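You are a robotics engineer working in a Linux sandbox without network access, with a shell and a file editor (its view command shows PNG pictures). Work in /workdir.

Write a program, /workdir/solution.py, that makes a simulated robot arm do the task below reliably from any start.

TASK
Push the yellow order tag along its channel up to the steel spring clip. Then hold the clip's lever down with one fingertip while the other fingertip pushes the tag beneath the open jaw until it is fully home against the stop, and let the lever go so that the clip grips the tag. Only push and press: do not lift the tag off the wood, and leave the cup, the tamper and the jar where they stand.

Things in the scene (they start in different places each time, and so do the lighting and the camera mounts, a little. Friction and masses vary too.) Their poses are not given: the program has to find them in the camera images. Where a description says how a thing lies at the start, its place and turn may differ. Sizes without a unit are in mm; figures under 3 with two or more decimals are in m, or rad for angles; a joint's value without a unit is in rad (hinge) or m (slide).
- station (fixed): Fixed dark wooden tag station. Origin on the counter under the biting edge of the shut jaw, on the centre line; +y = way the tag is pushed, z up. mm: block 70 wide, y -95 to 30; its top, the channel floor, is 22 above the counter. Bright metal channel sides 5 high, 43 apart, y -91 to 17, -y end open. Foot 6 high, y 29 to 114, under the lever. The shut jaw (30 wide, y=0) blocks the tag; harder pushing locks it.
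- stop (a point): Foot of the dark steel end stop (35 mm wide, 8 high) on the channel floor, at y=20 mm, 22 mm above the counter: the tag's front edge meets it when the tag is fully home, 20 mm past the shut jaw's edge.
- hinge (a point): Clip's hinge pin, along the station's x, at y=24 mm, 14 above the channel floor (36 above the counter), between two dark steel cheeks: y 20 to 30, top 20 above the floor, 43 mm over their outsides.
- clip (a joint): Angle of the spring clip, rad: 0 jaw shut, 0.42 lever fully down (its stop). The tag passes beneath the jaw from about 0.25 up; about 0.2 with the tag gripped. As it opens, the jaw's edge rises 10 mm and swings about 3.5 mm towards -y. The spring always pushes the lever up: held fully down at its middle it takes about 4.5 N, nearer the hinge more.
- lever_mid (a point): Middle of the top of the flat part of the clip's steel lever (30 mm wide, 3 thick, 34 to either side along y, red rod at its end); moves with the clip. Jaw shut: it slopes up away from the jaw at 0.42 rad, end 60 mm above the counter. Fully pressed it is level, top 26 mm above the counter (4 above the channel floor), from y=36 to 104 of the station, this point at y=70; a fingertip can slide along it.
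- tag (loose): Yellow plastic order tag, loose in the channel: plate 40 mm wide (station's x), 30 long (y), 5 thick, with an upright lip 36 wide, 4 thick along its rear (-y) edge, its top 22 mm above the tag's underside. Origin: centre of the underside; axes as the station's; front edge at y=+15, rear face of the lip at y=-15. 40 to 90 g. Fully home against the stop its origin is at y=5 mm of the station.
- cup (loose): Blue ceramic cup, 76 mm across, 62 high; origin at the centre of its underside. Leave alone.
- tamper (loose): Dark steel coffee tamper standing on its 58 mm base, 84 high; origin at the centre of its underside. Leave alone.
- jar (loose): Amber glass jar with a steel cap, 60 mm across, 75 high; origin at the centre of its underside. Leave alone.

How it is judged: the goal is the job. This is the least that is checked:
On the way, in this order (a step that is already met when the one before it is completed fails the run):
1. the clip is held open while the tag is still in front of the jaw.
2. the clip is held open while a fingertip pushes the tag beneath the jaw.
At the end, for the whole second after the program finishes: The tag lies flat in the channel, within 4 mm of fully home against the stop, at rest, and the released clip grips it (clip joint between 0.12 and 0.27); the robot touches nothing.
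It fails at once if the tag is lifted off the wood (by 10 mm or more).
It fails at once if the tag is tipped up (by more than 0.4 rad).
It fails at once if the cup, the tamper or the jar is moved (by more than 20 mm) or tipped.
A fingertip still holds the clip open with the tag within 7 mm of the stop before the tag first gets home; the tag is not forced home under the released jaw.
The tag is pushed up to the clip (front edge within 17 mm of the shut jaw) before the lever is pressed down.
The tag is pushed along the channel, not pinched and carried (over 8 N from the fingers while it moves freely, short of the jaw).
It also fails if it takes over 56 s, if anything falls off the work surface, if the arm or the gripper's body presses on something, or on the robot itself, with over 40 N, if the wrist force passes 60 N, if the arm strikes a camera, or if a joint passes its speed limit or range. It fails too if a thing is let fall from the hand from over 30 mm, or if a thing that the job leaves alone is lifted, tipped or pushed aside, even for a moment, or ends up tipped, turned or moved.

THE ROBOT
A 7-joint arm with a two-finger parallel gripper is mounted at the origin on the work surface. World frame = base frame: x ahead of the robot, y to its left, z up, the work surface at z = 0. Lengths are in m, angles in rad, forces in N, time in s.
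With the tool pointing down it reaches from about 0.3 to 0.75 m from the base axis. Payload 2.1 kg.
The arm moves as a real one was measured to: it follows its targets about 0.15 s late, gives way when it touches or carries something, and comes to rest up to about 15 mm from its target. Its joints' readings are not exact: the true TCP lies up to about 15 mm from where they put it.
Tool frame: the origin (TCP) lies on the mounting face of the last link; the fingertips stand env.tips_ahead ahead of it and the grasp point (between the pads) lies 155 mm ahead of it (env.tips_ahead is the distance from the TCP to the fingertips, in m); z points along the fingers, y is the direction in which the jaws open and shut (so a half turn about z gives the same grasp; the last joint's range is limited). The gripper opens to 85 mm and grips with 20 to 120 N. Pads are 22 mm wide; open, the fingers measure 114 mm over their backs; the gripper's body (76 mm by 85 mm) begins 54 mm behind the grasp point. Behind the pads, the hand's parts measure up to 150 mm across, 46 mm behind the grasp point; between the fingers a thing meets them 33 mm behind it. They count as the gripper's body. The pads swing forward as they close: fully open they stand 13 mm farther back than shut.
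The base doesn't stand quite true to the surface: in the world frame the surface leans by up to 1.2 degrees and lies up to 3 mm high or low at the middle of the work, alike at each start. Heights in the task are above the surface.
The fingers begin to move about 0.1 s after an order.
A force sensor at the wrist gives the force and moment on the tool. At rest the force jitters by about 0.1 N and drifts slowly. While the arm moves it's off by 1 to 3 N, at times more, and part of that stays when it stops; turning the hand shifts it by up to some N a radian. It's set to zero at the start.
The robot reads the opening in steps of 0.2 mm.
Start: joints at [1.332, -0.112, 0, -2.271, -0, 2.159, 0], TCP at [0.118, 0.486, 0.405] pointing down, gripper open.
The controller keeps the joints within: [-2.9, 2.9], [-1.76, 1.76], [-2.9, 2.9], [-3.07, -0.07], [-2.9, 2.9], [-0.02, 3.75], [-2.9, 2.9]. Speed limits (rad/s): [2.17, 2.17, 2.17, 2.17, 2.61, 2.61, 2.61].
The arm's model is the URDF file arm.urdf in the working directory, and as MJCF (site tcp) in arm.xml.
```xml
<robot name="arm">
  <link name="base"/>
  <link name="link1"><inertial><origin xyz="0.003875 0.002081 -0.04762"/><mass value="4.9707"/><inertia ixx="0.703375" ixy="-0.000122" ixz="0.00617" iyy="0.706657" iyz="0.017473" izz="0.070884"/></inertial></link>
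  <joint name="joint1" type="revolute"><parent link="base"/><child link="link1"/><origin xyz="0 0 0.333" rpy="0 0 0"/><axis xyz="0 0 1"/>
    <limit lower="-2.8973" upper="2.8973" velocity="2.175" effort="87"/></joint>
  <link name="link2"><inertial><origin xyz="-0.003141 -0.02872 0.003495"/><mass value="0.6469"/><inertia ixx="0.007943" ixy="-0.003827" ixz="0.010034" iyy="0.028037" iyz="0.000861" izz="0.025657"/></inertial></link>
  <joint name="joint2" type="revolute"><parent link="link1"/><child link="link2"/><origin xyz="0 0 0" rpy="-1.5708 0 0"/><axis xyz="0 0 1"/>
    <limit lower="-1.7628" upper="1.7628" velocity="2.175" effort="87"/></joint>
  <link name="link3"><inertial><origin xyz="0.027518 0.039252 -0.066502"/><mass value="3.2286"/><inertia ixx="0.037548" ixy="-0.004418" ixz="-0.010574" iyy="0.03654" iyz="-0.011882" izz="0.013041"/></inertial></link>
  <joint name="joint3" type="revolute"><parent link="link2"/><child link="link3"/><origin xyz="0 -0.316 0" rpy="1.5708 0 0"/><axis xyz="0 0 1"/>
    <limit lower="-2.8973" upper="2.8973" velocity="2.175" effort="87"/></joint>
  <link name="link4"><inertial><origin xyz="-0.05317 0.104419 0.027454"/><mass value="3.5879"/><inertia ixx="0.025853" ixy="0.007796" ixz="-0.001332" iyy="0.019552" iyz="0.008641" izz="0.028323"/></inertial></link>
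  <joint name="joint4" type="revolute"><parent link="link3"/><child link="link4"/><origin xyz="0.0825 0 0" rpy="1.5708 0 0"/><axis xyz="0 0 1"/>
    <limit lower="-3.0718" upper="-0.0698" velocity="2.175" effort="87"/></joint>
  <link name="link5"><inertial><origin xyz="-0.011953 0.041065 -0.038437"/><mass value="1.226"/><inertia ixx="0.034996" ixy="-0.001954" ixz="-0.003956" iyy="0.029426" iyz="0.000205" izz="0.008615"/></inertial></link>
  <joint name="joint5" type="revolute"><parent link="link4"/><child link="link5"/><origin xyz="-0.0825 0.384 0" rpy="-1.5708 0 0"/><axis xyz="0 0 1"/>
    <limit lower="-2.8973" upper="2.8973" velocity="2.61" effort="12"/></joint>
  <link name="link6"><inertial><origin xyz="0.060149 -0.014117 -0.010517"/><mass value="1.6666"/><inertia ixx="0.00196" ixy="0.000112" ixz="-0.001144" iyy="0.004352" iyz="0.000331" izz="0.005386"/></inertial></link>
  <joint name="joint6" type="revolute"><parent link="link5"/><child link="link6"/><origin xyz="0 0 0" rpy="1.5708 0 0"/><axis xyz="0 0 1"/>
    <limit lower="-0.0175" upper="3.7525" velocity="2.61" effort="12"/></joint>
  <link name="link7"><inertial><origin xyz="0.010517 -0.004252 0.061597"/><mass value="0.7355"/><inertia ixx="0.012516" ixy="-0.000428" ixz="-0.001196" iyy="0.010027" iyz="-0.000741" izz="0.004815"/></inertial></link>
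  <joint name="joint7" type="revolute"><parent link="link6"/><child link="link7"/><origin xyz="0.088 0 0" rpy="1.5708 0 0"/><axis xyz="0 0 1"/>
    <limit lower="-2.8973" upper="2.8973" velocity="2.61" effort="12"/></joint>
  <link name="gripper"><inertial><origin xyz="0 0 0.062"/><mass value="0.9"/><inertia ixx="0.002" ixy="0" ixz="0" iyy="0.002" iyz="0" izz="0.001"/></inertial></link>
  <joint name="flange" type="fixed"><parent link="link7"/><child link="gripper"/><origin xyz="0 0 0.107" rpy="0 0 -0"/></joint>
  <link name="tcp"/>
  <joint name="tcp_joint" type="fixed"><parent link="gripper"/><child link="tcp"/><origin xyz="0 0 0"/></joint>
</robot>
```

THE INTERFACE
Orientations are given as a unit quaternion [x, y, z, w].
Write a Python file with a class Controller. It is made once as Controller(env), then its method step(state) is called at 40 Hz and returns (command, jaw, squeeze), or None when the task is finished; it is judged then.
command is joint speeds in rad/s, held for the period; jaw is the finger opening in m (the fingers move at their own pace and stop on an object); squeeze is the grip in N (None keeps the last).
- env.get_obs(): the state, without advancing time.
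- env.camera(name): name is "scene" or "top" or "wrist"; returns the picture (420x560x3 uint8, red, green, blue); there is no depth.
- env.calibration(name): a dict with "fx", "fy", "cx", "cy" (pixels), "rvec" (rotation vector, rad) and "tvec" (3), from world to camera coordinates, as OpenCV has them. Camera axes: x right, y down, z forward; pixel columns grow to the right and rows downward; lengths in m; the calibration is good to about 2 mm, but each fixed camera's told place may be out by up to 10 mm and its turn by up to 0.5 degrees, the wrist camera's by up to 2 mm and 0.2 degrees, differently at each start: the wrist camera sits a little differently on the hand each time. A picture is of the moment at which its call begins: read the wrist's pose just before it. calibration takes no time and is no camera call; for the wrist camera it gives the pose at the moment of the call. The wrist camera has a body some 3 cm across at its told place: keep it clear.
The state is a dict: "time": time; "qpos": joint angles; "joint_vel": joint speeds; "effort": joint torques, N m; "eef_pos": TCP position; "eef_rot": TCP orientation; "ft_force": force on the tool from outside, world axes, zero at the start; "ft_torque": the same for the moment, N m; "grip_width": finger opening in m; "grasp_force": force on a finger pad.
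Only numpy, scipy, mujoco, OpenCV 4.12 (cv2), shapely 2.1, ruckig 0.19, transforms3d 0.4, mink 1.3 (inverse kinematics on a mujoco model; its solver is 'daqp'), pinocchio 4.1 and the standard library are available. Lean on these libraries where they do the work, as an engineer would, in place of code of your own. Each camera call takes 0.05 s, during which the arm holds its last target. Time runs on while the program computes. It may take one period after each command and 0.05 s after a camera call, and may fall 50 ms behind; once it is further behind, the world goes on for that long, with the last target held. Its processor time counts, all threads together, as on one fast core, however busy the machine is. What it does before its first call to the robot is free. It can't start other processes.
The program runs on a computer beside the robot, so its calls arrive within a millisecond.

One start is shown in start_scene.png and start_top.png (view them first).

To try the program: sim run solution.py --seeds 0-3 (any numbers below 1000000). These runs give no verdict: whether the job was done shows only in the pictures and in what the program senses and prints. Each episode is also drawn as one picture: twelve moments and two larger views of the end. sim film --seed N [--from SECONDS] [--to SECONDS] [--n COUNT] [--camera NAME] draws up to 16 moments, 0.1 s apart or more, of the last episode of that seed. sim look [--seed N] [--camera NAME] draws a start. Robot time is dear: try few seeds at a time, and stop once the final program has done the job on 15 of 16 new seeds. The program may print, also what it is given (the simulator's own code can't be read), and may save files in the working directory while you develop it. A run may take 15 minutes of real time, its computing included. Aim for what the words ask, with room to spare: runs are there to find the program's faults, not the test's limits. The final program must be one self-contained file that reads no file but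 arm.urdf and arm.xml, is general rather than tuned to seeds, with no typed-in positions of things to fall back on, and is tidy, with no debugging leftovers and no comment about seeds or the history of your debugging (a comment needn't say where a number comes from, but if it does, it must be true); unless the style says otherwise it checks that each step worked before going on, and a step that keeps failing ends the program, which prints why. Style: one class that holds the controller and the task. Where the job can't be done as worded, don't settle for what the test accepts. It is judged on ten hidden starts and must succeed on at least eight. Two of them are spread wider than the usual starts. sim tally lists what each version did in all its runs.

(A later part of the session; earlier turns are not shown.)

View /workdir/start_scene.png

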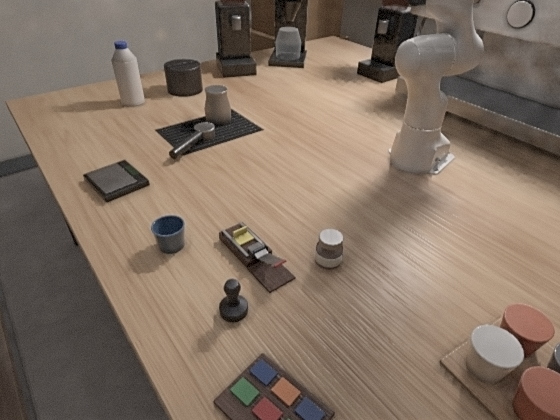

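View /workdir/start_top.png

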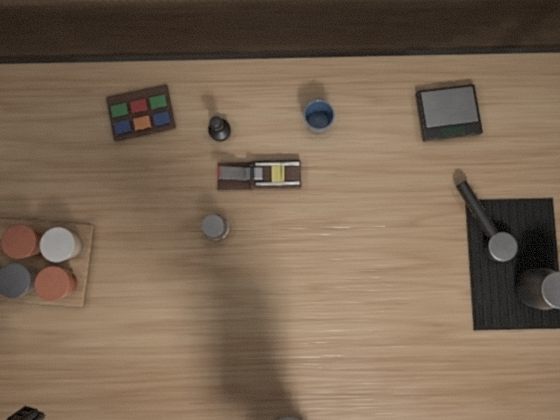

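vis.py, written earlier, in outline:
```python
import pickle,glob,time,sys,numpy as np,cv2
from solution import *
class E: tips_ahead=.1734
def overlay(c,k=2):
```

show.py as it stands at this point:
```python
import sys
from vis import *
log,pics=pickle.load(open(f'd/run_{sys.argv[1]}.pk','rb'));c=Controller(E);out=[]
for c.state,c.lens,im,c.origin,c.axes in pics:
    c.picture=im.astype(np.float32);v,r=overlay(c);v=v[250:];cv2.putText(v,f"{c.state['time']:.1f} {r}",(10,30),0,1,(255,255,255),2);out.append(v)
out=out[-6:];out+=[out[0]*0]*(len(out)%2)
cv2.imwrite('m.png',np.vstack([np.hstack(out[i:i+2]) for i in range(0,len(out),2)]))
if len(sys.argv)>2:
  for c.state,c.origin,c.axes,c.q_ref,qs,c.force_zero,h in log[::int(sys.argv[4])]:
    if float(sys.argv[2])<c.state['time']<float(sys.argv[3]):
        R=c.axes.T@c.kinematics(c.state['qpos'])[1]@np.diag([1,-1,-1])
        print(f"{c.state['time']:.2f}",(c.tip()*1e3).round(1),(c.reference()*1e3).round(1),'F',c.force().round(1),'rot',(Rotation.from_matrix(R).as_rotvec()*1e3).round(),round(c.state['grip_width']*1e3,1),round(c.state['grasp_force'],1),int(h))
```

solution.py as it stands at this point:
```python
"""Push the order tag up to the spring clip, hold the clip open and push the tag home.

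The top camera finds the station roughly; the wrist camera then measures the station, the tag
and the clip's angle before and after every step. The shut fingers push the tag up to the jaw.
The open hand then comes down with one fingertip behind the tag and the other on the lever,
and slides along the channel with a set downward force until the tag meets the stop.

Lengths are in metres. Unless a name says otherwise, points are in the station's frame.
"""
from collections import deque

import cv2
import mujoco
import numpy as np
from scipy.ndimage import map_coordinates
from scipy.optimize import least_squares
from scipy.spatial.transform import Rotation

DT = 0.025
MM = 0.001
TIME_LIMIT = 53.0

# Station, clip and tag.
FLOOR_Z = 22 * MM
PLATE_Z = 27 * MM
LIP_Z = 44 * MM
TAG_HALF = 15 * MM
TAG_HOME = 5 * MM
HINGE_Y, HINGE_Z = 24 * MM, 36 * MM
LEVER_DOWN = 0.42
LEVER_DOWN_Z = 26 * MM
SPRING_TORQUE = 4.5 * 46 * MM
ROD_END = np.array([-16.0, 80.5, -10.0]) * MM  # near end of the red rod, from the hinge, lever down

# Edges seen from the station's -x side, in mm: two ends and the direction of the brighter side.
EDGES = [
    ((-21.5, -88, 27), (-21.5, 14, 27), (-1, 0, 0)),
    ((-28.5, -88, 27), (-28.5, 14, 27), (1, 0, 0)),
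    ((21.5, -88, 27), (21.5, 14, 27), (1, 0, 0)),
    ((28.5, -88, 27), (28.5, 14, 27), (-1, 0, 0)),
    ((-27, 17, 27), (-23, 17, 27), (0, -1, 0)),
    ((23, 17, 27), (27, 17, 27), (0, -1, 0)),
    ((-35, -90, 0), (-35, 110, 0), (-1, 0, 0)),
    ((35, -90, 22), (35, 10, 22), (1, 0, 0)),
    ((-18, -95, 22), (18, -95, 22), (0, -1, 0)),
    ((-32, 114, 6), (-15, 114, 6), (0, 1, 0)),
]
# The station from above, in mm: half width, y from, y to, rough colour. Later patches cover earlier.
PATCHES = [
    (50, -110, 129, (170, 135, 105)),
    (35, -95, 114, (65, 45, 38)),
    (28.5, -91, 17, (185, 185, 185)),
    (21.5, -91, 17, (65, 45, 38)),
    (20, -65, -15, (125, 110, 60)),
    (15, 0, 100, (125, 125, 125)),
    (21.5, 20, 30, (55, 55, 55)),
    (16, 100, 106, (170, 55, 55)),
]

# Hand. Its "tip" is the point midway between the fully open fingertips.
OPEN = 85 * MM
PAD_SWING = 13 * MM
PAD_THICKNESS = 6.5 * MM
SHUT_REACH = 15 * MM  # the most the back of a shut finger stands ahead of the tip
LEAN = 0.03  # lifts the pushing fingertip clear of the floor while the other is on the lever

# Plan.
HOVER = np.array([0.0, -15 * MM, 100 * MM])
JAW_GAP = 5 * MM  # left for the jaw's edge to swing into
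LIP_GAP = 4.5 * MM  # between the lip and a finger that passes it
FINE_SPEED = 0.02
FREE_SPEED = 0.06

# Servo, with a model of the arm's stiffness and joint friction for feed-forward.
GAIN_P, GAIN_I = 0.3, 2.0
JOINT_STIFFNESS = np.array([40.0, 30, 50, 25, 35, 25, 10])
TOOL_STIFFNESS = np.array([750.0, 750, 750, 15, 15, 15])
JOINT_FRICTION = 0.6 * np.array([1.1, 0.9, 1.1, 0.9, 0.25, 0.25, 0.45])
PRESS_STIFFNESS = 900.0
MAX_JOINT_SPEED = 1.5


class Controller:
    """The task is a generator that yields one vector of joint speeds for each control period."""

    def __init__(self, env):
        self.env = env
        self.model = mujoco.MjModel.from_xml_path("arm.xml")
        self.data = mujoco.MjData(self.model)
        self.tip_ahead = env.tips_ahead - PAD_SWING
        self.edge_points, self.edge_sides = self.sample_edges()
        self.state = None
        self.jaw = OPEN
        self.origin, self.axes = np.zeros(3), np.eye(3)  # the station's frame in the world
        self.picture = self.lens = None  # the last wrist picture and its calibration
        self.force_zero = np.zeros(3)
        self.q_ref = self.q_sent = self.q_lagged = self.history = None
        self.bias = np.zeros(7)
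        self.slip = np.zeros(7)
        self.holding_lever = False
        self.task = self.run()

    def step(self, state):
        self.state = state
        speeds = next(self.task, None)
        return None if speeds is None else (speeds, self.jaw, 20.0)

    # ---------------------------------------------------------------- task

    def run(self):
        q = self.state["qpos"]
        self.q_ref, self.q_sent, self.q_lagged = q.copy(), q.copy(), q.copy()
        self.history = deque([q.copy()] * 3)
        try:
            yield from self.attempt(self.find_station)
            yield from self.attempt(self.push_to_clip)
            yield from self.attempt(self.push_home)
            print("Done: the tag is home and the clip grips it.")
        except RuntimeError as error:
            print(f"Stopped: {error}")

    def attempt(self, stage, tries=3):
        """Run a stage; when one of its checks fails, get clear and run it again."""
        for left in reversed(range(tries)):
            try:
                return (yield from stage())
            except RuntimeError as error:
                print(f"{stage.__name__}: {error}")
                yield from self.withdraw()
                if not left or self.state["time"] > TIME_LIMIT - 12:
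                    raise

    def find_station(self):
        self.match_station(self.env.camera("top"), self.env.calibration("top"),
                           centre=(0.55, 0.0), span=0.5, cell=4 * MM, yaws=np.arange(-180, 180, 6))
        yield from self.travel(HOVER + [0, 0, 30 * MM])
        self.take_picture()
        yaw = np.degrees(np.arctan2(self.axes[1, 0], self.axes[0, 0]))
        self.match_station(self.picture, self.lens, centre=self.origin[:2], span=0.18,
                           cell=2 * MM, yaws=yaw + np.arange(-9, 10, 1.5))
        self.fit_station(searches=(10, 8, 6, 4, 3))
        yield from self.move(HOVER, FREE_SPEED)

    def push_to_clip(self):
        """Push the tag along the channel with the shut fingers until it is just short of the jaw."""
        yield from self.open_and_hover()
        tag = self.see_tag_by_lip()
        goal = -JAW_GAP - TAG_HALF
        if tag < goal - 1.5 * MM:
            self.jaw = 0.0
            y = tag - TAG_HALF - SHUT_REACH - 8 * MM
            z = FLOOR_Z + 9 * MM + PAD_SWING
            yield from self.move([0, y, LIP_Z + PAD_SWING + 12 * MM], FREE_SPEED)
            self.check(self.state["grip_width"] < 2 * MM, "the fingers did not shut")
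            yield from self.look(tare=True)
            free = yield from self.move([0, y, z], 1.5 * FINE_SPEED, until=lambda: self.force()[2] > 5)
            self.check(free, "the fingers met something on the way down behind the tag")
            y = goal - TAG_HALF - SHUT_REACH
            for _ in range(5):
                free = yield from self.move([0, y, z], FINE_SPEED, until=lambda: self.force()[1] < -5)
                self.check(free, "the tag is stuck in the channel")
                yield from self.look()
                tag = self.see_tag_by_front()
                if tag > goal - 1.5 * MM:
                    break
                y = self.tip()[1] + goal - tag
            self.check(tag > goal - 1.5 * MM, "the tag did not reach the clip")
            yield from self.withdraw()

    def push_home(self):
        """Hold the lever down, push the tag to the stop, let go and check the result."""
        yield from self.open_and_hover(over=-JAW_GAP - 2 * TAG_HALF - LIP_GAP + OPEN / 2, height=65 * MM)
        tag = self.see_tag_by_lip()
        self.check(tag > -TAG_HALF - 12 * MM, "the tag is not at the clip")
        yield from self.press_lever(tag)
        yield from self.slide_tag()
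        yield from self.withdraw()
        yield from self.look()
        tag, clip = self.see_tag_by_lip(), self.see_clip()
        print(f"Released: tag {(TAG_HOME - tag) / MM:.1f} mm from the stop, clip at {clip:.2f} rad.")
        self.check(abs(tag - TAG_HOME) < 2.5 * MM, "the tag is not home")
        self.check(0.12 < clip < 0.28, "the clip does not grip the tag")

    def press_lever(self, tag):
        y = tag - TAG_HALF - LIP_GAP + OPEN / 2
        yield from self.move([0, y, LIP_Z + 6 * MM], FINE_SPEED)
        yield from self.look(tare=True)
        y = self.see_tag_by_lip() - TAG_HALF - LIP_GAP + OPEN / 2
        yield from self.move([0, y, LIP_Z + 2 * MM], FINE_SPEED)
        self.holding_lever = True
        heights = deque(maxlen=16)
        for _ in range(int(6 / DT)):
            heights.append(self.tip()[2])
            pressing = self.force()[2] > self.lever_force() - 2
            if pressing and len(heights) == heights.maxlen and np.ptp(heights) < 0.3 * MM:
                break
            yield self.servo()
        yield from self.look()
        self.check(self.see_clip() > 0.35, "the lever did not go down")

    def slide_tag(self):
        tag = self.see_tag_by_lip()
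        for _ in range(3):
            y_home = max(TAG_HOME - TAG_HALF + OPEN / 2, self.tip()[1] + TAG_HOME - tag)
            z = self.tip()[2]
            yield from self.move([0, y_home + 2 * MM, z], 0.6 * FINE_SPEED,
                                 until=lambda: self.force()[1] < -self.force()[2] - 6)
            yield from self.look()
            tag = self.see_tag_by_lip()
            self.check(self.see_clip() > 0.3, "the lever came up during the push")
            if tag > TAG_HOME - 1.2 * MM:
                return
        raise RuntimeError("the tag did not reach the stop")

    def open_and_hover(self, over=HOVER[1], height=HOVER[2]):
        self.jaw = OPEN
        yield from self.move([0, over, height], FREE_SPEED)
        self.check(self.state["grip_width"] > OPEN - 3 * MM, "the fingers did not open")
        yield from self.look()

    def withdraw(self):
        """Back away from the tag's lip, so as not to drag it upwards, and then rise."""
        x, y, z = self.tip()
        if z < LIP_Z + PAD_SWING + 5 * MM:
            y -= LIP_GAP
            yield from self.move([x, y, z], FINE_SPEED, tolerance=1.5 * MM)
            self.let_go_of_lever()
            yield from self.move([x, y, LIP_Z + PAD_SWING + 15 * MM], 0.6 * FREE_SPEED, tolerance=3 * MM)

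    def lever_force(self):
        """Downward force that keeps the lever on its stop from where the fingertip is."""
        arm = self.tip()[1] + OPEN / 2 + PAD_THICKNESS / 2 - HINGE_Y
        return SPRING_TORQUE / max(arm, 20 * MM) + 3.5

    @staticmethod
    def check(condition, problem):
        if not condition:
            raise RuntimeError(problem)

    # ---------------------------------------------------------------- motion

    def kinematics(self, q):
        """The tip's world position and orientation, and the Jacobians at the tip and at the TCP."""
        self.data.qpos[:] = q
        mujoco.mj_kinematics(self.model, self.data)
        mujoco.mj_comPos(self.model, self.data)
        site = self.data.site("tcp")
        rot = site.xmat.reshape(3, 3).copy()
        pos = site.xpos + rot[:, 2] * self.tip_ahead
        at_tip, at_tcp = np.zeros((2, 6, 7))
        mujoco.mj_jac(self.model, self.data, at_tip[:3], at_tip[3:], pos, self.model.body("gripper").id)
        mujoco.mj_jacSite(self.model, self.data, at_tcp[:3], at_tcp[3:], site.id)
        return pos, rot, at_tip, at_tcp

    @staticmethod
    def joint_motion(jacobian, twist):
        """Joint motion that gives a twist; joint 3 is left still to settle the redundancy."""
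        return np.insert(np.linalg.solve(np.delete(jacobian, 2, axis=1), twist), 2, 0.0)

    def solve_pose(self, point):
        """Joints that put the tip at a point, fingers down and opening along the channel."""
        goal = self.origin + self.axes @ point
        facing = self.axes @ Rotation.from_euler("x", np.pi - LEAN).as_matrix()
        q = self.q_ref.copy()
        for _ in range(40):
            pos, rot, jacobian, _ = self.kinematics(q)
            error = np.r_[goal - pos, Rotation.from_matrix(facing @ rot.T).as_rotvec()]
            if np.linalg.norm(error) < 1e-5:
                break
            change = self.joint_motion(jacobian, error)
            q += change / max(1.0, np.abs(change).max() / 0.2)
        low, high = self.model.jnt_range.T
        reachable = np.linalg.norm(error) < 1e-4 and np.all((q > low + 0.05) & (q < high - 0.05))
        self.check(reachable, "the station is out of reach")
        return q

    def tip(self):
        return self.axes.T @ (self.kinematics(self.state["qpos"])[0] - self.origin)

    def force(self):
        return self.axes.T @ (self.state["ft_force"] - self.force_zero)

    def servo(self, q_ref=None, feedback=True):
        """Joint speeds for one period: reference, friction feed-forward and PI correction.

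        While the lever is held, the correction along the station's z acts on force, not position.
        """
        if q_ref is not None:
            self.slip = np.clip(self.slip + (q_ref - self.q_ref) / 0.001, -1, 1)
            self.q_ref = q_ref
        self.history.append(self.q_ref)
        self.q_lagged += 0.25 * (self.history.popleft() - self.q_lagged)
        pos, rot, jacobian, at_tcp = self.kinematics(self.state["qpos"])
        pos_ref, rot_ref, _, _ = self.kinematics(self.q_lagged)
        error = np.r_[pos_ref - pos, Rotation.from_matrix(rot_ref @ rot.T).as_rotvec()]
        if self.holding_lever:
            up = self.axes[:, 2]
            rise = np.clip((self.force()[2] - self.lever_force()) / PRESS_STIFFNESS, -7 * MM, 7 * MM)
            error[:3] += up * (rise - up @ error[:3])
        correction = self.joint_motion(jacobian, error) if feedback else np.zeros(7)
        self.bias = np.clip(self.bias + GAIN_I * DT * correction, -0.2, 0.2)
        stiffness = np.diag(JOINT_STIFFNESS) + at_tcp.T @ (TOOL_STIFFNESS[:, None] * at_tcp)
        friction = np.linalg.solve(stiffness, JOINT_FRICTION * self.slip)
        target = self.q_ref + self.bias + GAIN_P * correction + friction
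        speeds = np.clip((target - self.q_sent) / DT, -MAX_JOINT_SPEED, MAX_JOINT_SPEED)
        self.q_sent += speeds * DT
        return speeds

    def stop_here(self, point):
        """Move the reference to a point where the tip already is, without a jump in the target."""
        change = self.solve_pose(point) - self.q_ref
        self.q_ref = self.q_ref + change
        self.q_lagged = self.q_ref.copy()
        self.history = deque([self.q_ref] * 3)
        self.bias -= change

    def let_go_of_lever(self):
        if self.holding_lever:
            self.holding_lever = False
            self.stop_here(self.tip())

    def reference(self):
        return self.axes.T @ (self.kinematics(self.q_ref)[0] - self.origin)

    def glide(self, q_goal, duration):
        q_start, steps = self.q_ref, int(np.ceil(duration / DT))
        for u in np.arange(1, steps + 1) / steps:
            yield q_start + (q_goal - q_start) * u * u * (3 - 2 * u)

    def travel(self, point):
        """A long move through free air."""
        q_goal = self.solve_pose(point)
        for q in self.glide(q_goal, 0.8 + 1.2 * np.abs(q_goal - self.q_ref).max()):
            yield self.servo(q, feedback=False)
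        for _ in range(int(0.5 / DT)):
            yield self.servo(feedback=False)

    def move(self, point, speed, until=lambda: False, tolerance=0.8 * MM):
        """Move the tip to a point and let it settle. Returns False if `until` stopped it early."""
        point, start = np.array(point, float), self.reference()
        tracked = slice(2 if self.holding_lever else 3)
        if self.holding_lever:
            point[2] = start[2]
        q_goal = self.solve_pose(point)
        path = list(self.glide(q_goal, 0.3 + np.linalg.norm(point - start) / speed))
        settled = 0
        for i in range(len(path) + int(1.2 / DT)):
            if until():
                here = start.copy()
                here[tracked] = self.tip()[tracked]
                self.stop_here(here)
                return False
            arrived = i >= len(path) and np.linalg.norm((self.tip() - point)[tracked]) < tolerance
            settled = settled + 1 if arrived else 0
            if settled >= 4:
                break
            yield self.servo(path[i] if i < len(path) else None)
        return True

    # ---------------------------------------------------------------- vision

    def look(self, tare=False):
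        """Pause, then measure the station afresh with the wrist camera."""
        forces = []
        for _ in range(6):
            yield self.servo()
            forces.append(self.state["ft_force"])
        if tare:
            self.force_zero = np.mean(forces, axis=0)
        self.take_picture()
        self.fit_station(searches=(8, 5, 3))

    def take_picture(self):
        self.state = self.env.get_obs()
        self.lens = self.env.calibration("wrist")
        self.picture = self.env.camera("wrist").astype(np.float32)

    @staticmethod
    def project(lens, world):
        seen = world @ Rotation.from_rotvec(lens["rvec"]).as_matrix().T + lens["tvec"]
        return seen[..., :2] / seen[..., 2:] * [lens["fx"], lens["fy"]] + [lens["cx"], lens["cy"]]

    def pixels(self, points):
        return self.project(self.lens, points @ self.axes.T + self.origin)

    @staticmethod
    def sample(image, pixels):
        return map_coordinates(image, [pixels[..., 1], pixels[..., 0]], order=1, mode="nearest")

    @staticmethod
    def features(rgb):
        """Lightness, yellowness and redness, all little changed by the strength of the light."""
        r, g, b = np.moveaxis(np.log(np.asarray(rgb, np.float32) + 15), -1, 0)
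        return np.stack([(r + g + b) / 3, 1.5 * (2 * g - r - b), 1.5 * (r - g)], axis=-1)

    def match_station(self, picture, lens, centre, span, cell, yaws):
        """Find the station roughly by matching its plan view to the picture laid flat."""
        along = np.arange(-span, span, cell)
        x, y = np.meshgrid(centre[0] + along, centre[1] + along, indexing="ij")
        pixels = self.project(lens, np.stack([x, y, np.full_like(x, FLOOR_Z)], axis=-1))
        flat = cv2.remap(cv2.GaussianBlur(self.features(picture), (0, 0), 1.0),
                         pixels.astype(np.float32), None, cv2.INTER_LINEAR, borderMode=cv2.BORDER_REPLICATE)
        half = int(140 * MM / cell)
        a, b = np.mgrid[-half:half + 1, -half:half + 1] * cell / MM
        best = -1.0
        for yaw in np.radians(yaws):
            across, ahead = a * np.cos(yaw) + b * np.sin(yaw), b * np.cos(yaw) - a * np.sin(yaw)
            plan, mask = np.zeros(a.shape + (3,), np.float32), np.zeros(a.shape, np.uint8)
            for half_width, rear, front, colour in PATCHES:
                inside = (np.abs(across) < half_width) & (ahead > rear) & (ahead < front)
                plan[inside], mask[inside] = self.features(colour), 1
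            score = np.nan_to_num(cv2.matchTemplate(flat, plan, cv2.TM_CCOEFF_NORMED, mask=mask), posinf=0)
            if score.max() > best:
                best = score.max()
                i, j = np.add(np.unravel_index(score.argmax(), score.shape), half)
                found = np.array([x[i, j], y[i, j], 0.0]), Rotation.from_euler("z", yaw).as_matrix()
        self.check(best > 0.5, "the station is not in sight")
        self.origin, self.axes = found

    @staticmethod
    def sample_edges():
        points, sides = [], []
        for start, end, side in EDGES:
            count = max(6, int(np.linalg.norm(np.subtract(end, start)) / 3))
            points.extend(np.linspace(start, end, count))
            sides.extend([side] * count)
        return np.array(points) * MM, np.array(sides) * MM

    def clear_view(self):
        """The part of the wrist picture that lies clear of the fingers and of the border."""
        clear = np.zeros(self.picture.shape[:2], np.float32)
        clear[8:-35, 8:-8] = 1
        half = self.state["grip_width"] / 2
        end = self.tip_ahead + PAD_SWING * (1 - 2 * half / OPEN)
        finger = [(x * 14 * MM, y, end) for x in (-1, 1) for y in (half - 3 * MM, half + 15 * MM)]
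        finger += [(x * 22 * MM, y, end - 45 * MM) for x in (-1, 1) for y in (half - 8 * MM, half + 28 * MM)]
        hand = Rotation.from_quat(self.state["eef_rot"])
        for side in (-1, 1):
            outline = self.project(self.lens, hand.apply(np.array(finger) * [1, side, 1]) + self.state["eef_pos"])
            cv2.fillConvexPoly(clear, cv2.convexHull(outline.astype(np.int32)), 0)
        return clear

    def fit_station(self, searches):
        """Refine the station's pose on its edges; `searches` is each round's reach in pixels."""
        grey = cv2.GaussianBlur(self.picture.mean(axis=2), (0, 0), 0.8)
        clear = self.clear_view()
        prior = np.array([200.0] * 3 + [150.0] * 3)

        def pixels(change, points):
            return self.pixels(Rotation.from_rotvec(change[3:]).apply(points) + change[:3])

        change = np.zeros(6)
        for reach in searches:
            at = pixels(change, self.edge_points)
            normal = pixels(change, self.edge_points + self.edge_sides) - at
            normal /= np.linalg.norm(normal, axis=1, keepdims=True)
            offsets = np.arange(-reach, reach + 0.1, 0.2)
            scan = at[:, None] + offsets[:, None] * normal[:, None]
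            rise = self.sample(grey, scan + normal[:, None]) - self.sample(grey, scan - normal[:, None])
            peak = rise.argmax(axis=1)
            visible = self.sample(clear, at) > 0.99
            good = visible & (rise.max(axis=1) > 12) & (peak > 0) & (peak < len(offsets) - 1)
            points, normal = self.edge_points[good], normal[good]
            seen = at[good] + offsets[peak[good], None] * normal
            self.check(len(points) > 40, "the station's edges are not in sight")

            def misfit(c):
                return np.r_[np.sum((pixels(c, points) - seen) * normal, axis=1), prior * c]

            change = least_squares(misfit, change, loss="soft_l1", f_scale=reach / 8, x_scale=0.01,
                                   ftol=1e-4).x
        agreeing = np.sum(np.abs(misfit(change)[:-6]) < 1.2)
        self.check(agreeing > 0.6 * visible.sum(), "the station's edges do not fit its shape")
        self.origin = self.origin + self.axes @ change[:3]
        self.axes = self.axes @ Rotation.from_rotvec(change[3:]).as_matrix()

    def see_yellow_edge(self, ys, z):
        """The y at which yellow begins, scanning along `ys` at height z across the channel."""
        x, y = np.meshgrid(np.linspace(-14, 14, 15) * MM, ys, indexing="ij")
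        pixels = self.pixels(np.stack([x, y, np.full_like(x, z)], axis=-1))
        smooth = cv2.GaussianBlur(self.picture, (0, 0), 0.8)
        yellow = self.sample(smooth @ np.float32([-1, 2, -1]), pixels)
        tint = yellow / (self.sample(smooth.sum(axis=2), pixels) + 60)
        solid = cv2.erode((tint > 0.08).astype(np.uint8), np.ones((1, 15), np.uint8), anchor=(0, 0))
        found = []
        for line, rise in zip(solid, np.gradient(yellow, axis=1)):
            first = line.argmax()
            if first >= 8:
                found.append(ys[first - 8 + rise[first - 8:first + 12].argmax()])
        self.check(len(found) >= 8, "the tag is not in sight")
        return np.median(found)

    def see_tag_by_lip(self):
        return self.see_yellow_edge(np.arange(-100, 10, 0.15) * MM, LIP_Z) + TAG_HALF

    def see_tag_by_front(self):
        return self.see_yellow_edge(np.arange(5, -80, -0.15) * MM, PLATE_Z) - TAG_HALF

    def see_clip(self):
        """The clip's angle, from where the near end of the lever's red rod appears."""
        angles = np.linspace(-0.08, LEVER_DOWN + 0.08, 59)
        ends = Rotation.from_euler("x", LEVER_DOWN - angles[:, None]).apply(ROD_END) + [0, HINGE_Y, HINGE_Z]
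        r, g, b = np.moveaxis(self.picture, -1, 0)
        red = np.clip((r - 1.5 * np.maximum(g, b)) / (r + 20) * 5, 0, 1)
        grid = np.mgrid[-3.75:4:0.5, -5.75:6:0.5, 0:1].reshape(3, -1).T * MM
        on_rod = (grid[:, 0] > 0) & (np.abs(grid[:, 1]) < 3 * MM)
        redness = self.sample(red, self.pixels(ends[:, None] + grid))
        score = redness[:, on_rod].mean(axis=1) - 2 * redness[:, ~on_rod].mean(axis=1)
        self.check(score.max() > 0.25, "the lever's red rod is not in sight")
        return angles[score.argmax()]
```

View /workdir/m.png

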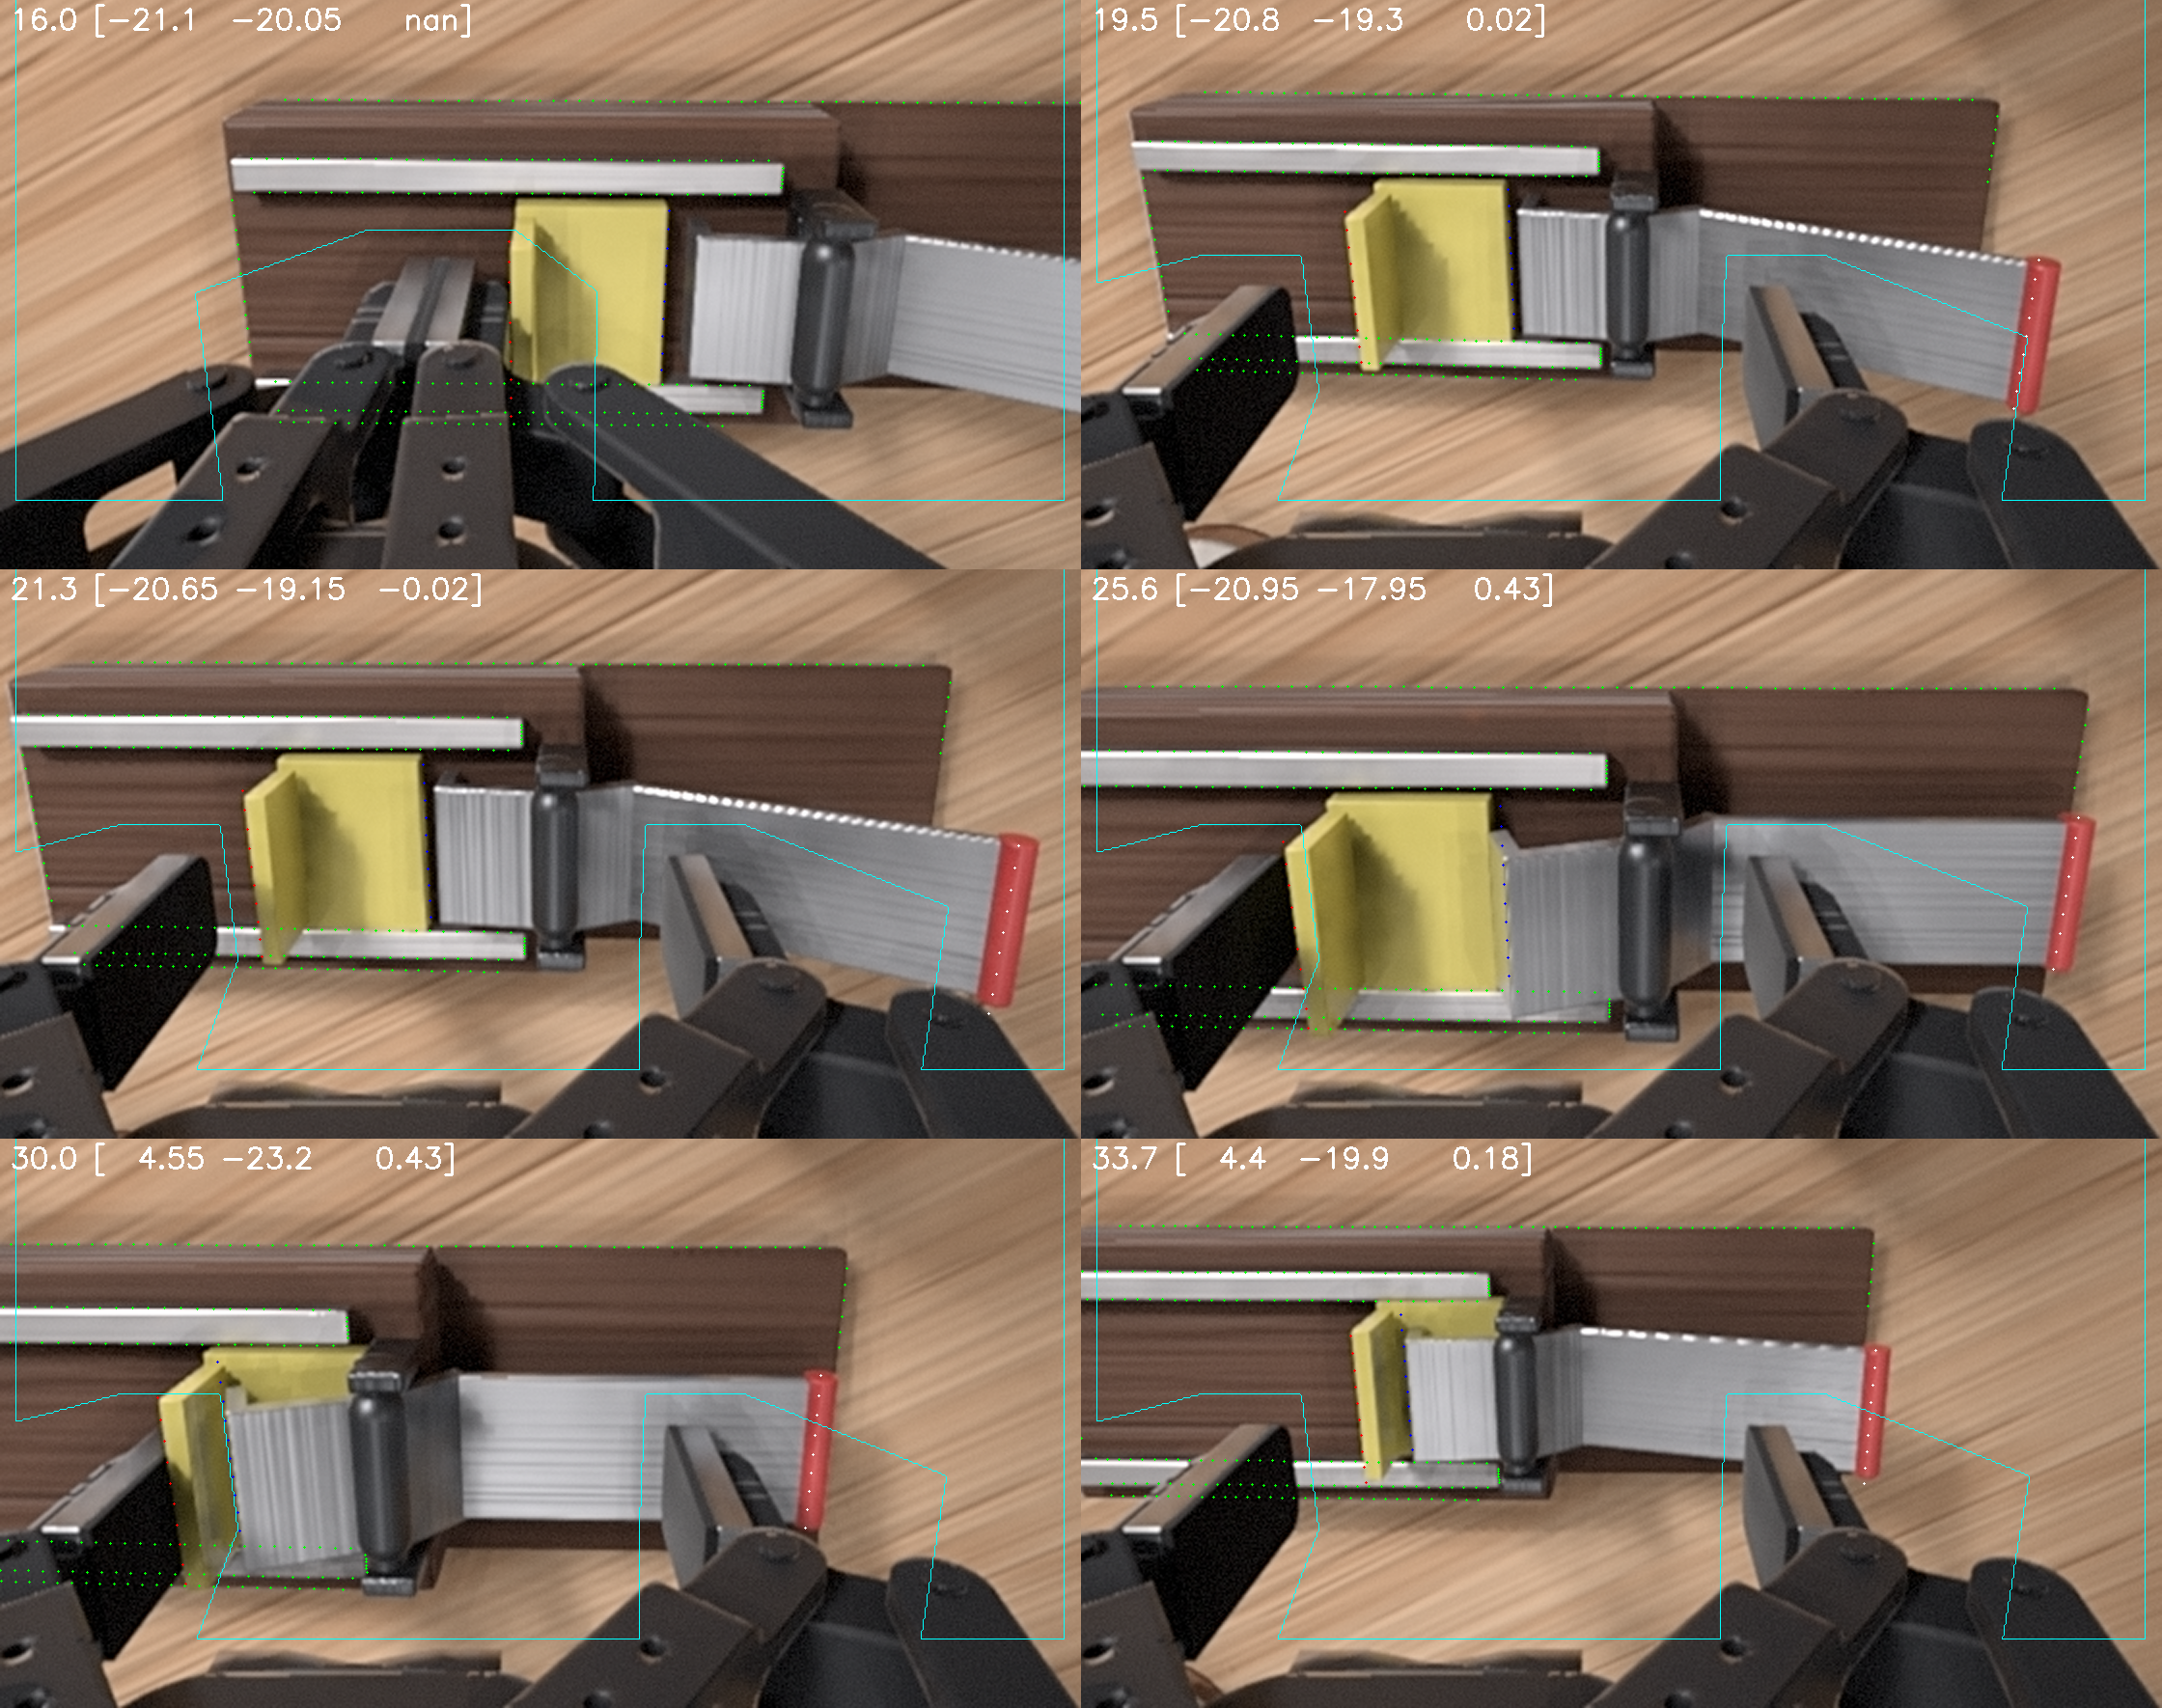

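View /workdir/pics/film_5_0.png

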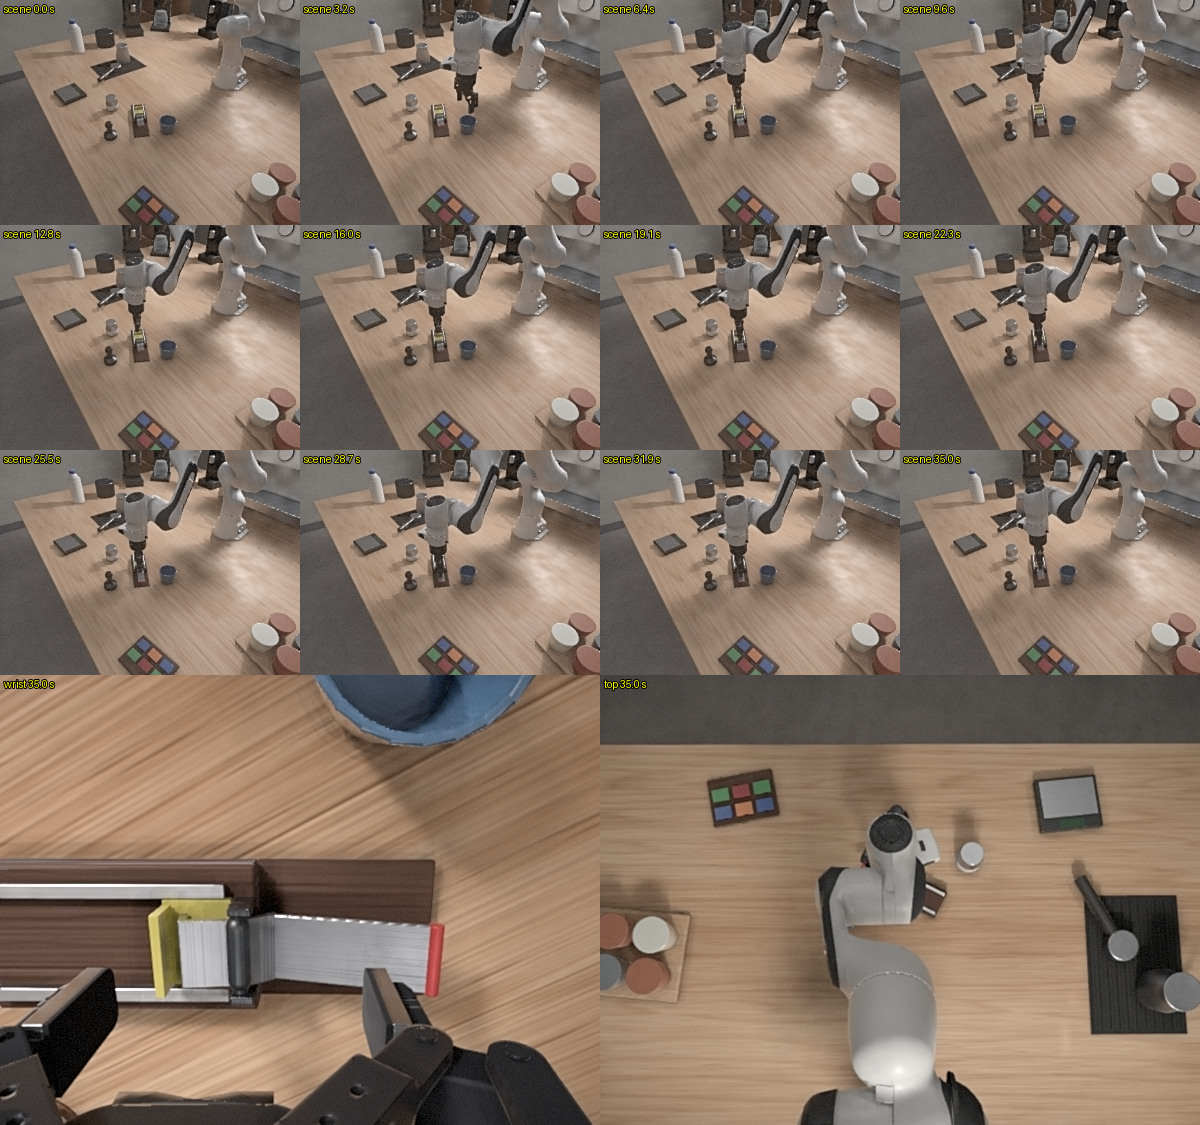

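```bash
cd /workdir; python - <<'E'
s=open('solution.py').read()
def rep(a,b):
    global s
    assert s.count(a)==1,a
    s=s.replace(a,b)
rep("TIME_LIMIT = 53.0\n","LAST_RETRY = 39.0  # s; a stage begun later would not finish in time\n")
rep("TIME_LIMIT - 12","LAST_RETRY")
rep("SHUT_REACH = 15 * MM  # the most the back of a shut finger stands ahead of the tip","SHUT_REACH = 15.5 * MM  # from the tip to the back of a shut finger, erring on the long side")
rep("LIP_GAP = 4.5","LIP_GAP = 5")
rep("""        self.fit_station(searches=(10, 8, 6, 4, 3))
        yield from self.move(HOVER, FREE_SPEED)
""","""        self.fit_station(searches=(10, 8, 6, 4, 3))
""")
rep("if tag < goal - 1.5 * MM:","if tag < goal - 2 * MM:")
s=s.replace("tag > goal - 1.5 * MM","tag > goal - 2 * MM")
rep("LIP_Z + PAD_SWING + 12 * MM], FREE_SPEED)","LIP_Z + PAD_SWING + 12 * MM], FREE_SPEED, tolerance=2 * MM)")
rep("""[0, y, z], 1.5 * FINE_SPEED, until=lambda: self.force()[2] > 5)""","""[0, y, z], 1.5 * FINE_SPEED, until=lambda: self.force()[2] > 5,
                                        tolerance=2 * MM)""")
rep("[0, over, height], FREE_SPEED)","[0, over, height], FREE_SPEED, tolerance=2 * MM)")
rep("""        x, y, z = self.tip()
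        if z < LIP_Z + PAD_SWING + 5 * MM:
            y -= LIP_GAP
            yield from self.move([x, y, z], FINE_SPEED, tolerance=1.5 * MM)
            self.let_go_of_lever()
            yield from self.move([x, y, LIP_Z + PAD_SWING + 15 * MM], 0.6 * FREE_SPEED, tolerance=3 * MM)
""","""        x, y, z = self.tip()
        if z < LIP_Z + PAD_SWING + 5 * MM:
            yield from self.move([x, y - 3 * LIP_GAP, z], FINE_SPEED,
                                 until=lambda: self.tip()[1] < y - LIP_GAP / 2)
            self.let_go_of_lever()
            yield from self.move([x, y - LIP_GAP, LIP_Z + PAD_SWING + 15 * MM], 0.6 * FREE_SPEED,
                                 tolerance=3 * MM)
""")
rep("""        prior = np.array([200.0] * 3 + [150.0] * 3)
""","""        # Only from well above is enough of the station in view to tell its tilt.
        tilt_weight = 150.0 if self.tip()[2] > HOVER[2] - 15 * MM else 5000.0
        prior = np.array([200.0, 200.0, 200.0, tilt_weight, tilt_weight, 150.0])
""")
rep("np.linalg.norm((self.tip() - point)[tracked]) < tolerance","np.abs(self.tip() - point)[tracked].max() < tolerance")
rep("tolerance=0.8 * MM","tolerance=1 * MM")
open('solution.py','w').write(s)
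E
cat > refit.py <<'E'
import sys
from vis import *
log,pics=pickle.load(open(f'd/run_{sys.argv[1]}.pk','rb'));c=Controller(E);c.origin,c.axes=pics[0][3:]
for c.state,c.lens,im,o,a in pics:
    c.picture=im.astype(np.float32);c.fit_station((8,5,3));print(c.origin*1e3,Rotation.from_matrix(c.axes).as_euler('xyz',degrees=True),c.tip()*1e3,overlay(c)[1])
E
python refit.py 873608918878; cat solution.py dbg_tail.py > dbg.py; sim run dbg.py --seeds 1-3
```

```text
[606.99 -36.04  -0.16] [ -1.12  -0.22 -26.07] [ -8.62 -11.27 129.44] [-33.7  -32.65  -0.  ]
[606.5  -35.46  -0.16] [ -1.15  -0.13 -26.03] [  1.41 -15.26  99.62] [-33.7  -32.65  -0.02]
[604.67 -33.71  -1.3 ] [ -1.15  -0.12 -25.88] [  1.08 -72.94  70.35] [-33.85 -32.95    nan]
[605.2  -33.34  -0.31] [ -1.15  -0.12 -25.82] [  0.18 -49.81  41.6 ] [-20.8 -19.9   nan]
[607.31 -34.74  -0.08] [ -1.15  -0.13 -25.98] [-3.28  4.38 64.33] [-20.95 -19.45   0.03]
[606.9  -34.7   -0.05] [ -1.15  -0.13 -25.91] [ 0.54  1.97 50.01] [-20.65 -19.3   -0.03]
[606.67 -33.98  -0.11] [ -1.14  -0.13 -25.86] [-0.81 -0.03 29.37] [-20.95 -17.95   0.42]
[607.52 -34.14   0.32] [ -1.14  -0.13 -25.96] [ 1.31 32.82 29.84] [  4.4  -23.05   0.42]
[608.   -35.74  -0.09] [ -1.14  -0.13 -25.97] [-2.1  29.84 72.36] [  4.4  -19.75   0.18]
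seed 1: ran (8.39 s, 3.99 s of it while the program computed)
  peaks (forces smoothed over 0.04 s; joint_speed as a share of its limit): {'wrist_N': 1.33, 'joint_speed': 0.38}
  printed:
    find_station: the station is not in sight
    find_station: the station is not in sight
    find_station: the station is not in sight
    Stopped: the station is not in sight
    file 947704774236 t 4.2333
seed 2: ran (26.8 s, 1.48 s of it while the program computed)
  peaks (forces smoothed over 0.04 s; joint_speed as a share of its limit): {'wrist_N': 28.4, 'joint_speed': 0.4}
  printed:
    4.5 look tip [ -6.2  -6.7 130.2] F [-1.3 -1.1  0.2] w 84.9 org [ 599.8 -102.4   -0.8] [ -1.    0.  -21.9]
    5.8 look tip [  1.2 -15.4  99.3] F [-1.3 -1.3  0.2] w 84.9 org [ 599.4 -101.9   -1. ] [ -1.2  -0.1 -21.8]
          lip -39.7
    7.5 look tip [  2.7 -79.3  69.6] F [0.1 0.2 0.1] w 0.0 org [ 597.3 -100.2   -1.8] [ -1.2  -0.1 -21.8]
    10.7 look tip [  0.2 -50.4  42.9] F [ 0.1 -0.1  0.1] w -0.0 org [ 598.2 -100.1   -0.8] [ -1.2  -0.1 -21.7]
          front -21.3
    13.9 look tip [-2.1  3.1 65. ] F [ 0.2  0.2 -0.1] w 84.9 org [ 600.1 -101.5   -0.8] [ -1.2  -0.1 -21.7]
          lip -22.1
    15.5 look tip [ 0.2 -0.4 50.2] F [-0.1  0.1 -0. ] w 84.9 org [ 599.9 -101.3   -0.8] [ -1.2  -0.1 -21.7]
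          lip -22.3
    18.6 look tip [ 0.9 -1.4 31. ] F [-1.5 -3.8 12. ] w 84.9 org [ 599.5 -100.9   -0.9] [ -1.2  -0.1 -21.6]
          clip 0.41
          lip -22.4
    22.5 look tip [-0.6 33.2 31.2] F [  1.  -11.8   7.4] w 84.9 org [ 6.008e+02 -1.009e+02 -3.000e-01] [ -1.2  -0.1 -21.6]
          lip 4.1
          clip 0.41
    25.4 look tip [-1.9 27.6 71.6] F [ 0.  -0.1 -0.7] w 84.9 org [ 600.9 -102.    -0.7] [ -1.2  -0.1 -21.8]
          lip 4.3
          clip 0.18
    Released: tag 0.7 mm from the stop, clip at 0.18 rad.
    Done: the tag is home and the clip grips it.
    file 947966345663 t 25.45
seed 3: ran (8.43 s, 4.06 s of it while the program computed)
  peaks (forces smoothed over 0.04 s; joint_speed as a share of its limit): {'wrist_N': 1.32, 'joint_speed': 0.38}
  printed:
    find_station: the station is not in sight
    find_station: the station is not in sight
    find_station: the station is not in sight
    Stopped: the station is not in sight
    file 947970358346 t 4.25
seed 1 drawn, picture: /workdir/pics/film_8_1.png
seed 2 drawn, picture: /workdir/pics/film_8_2.png
seed 3 drawn, picture: /workdir/pics/film_8_3.png
3 run
```

View /workdir/pics/film_8_1.png

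View /workdir/pics/film_8_3.png

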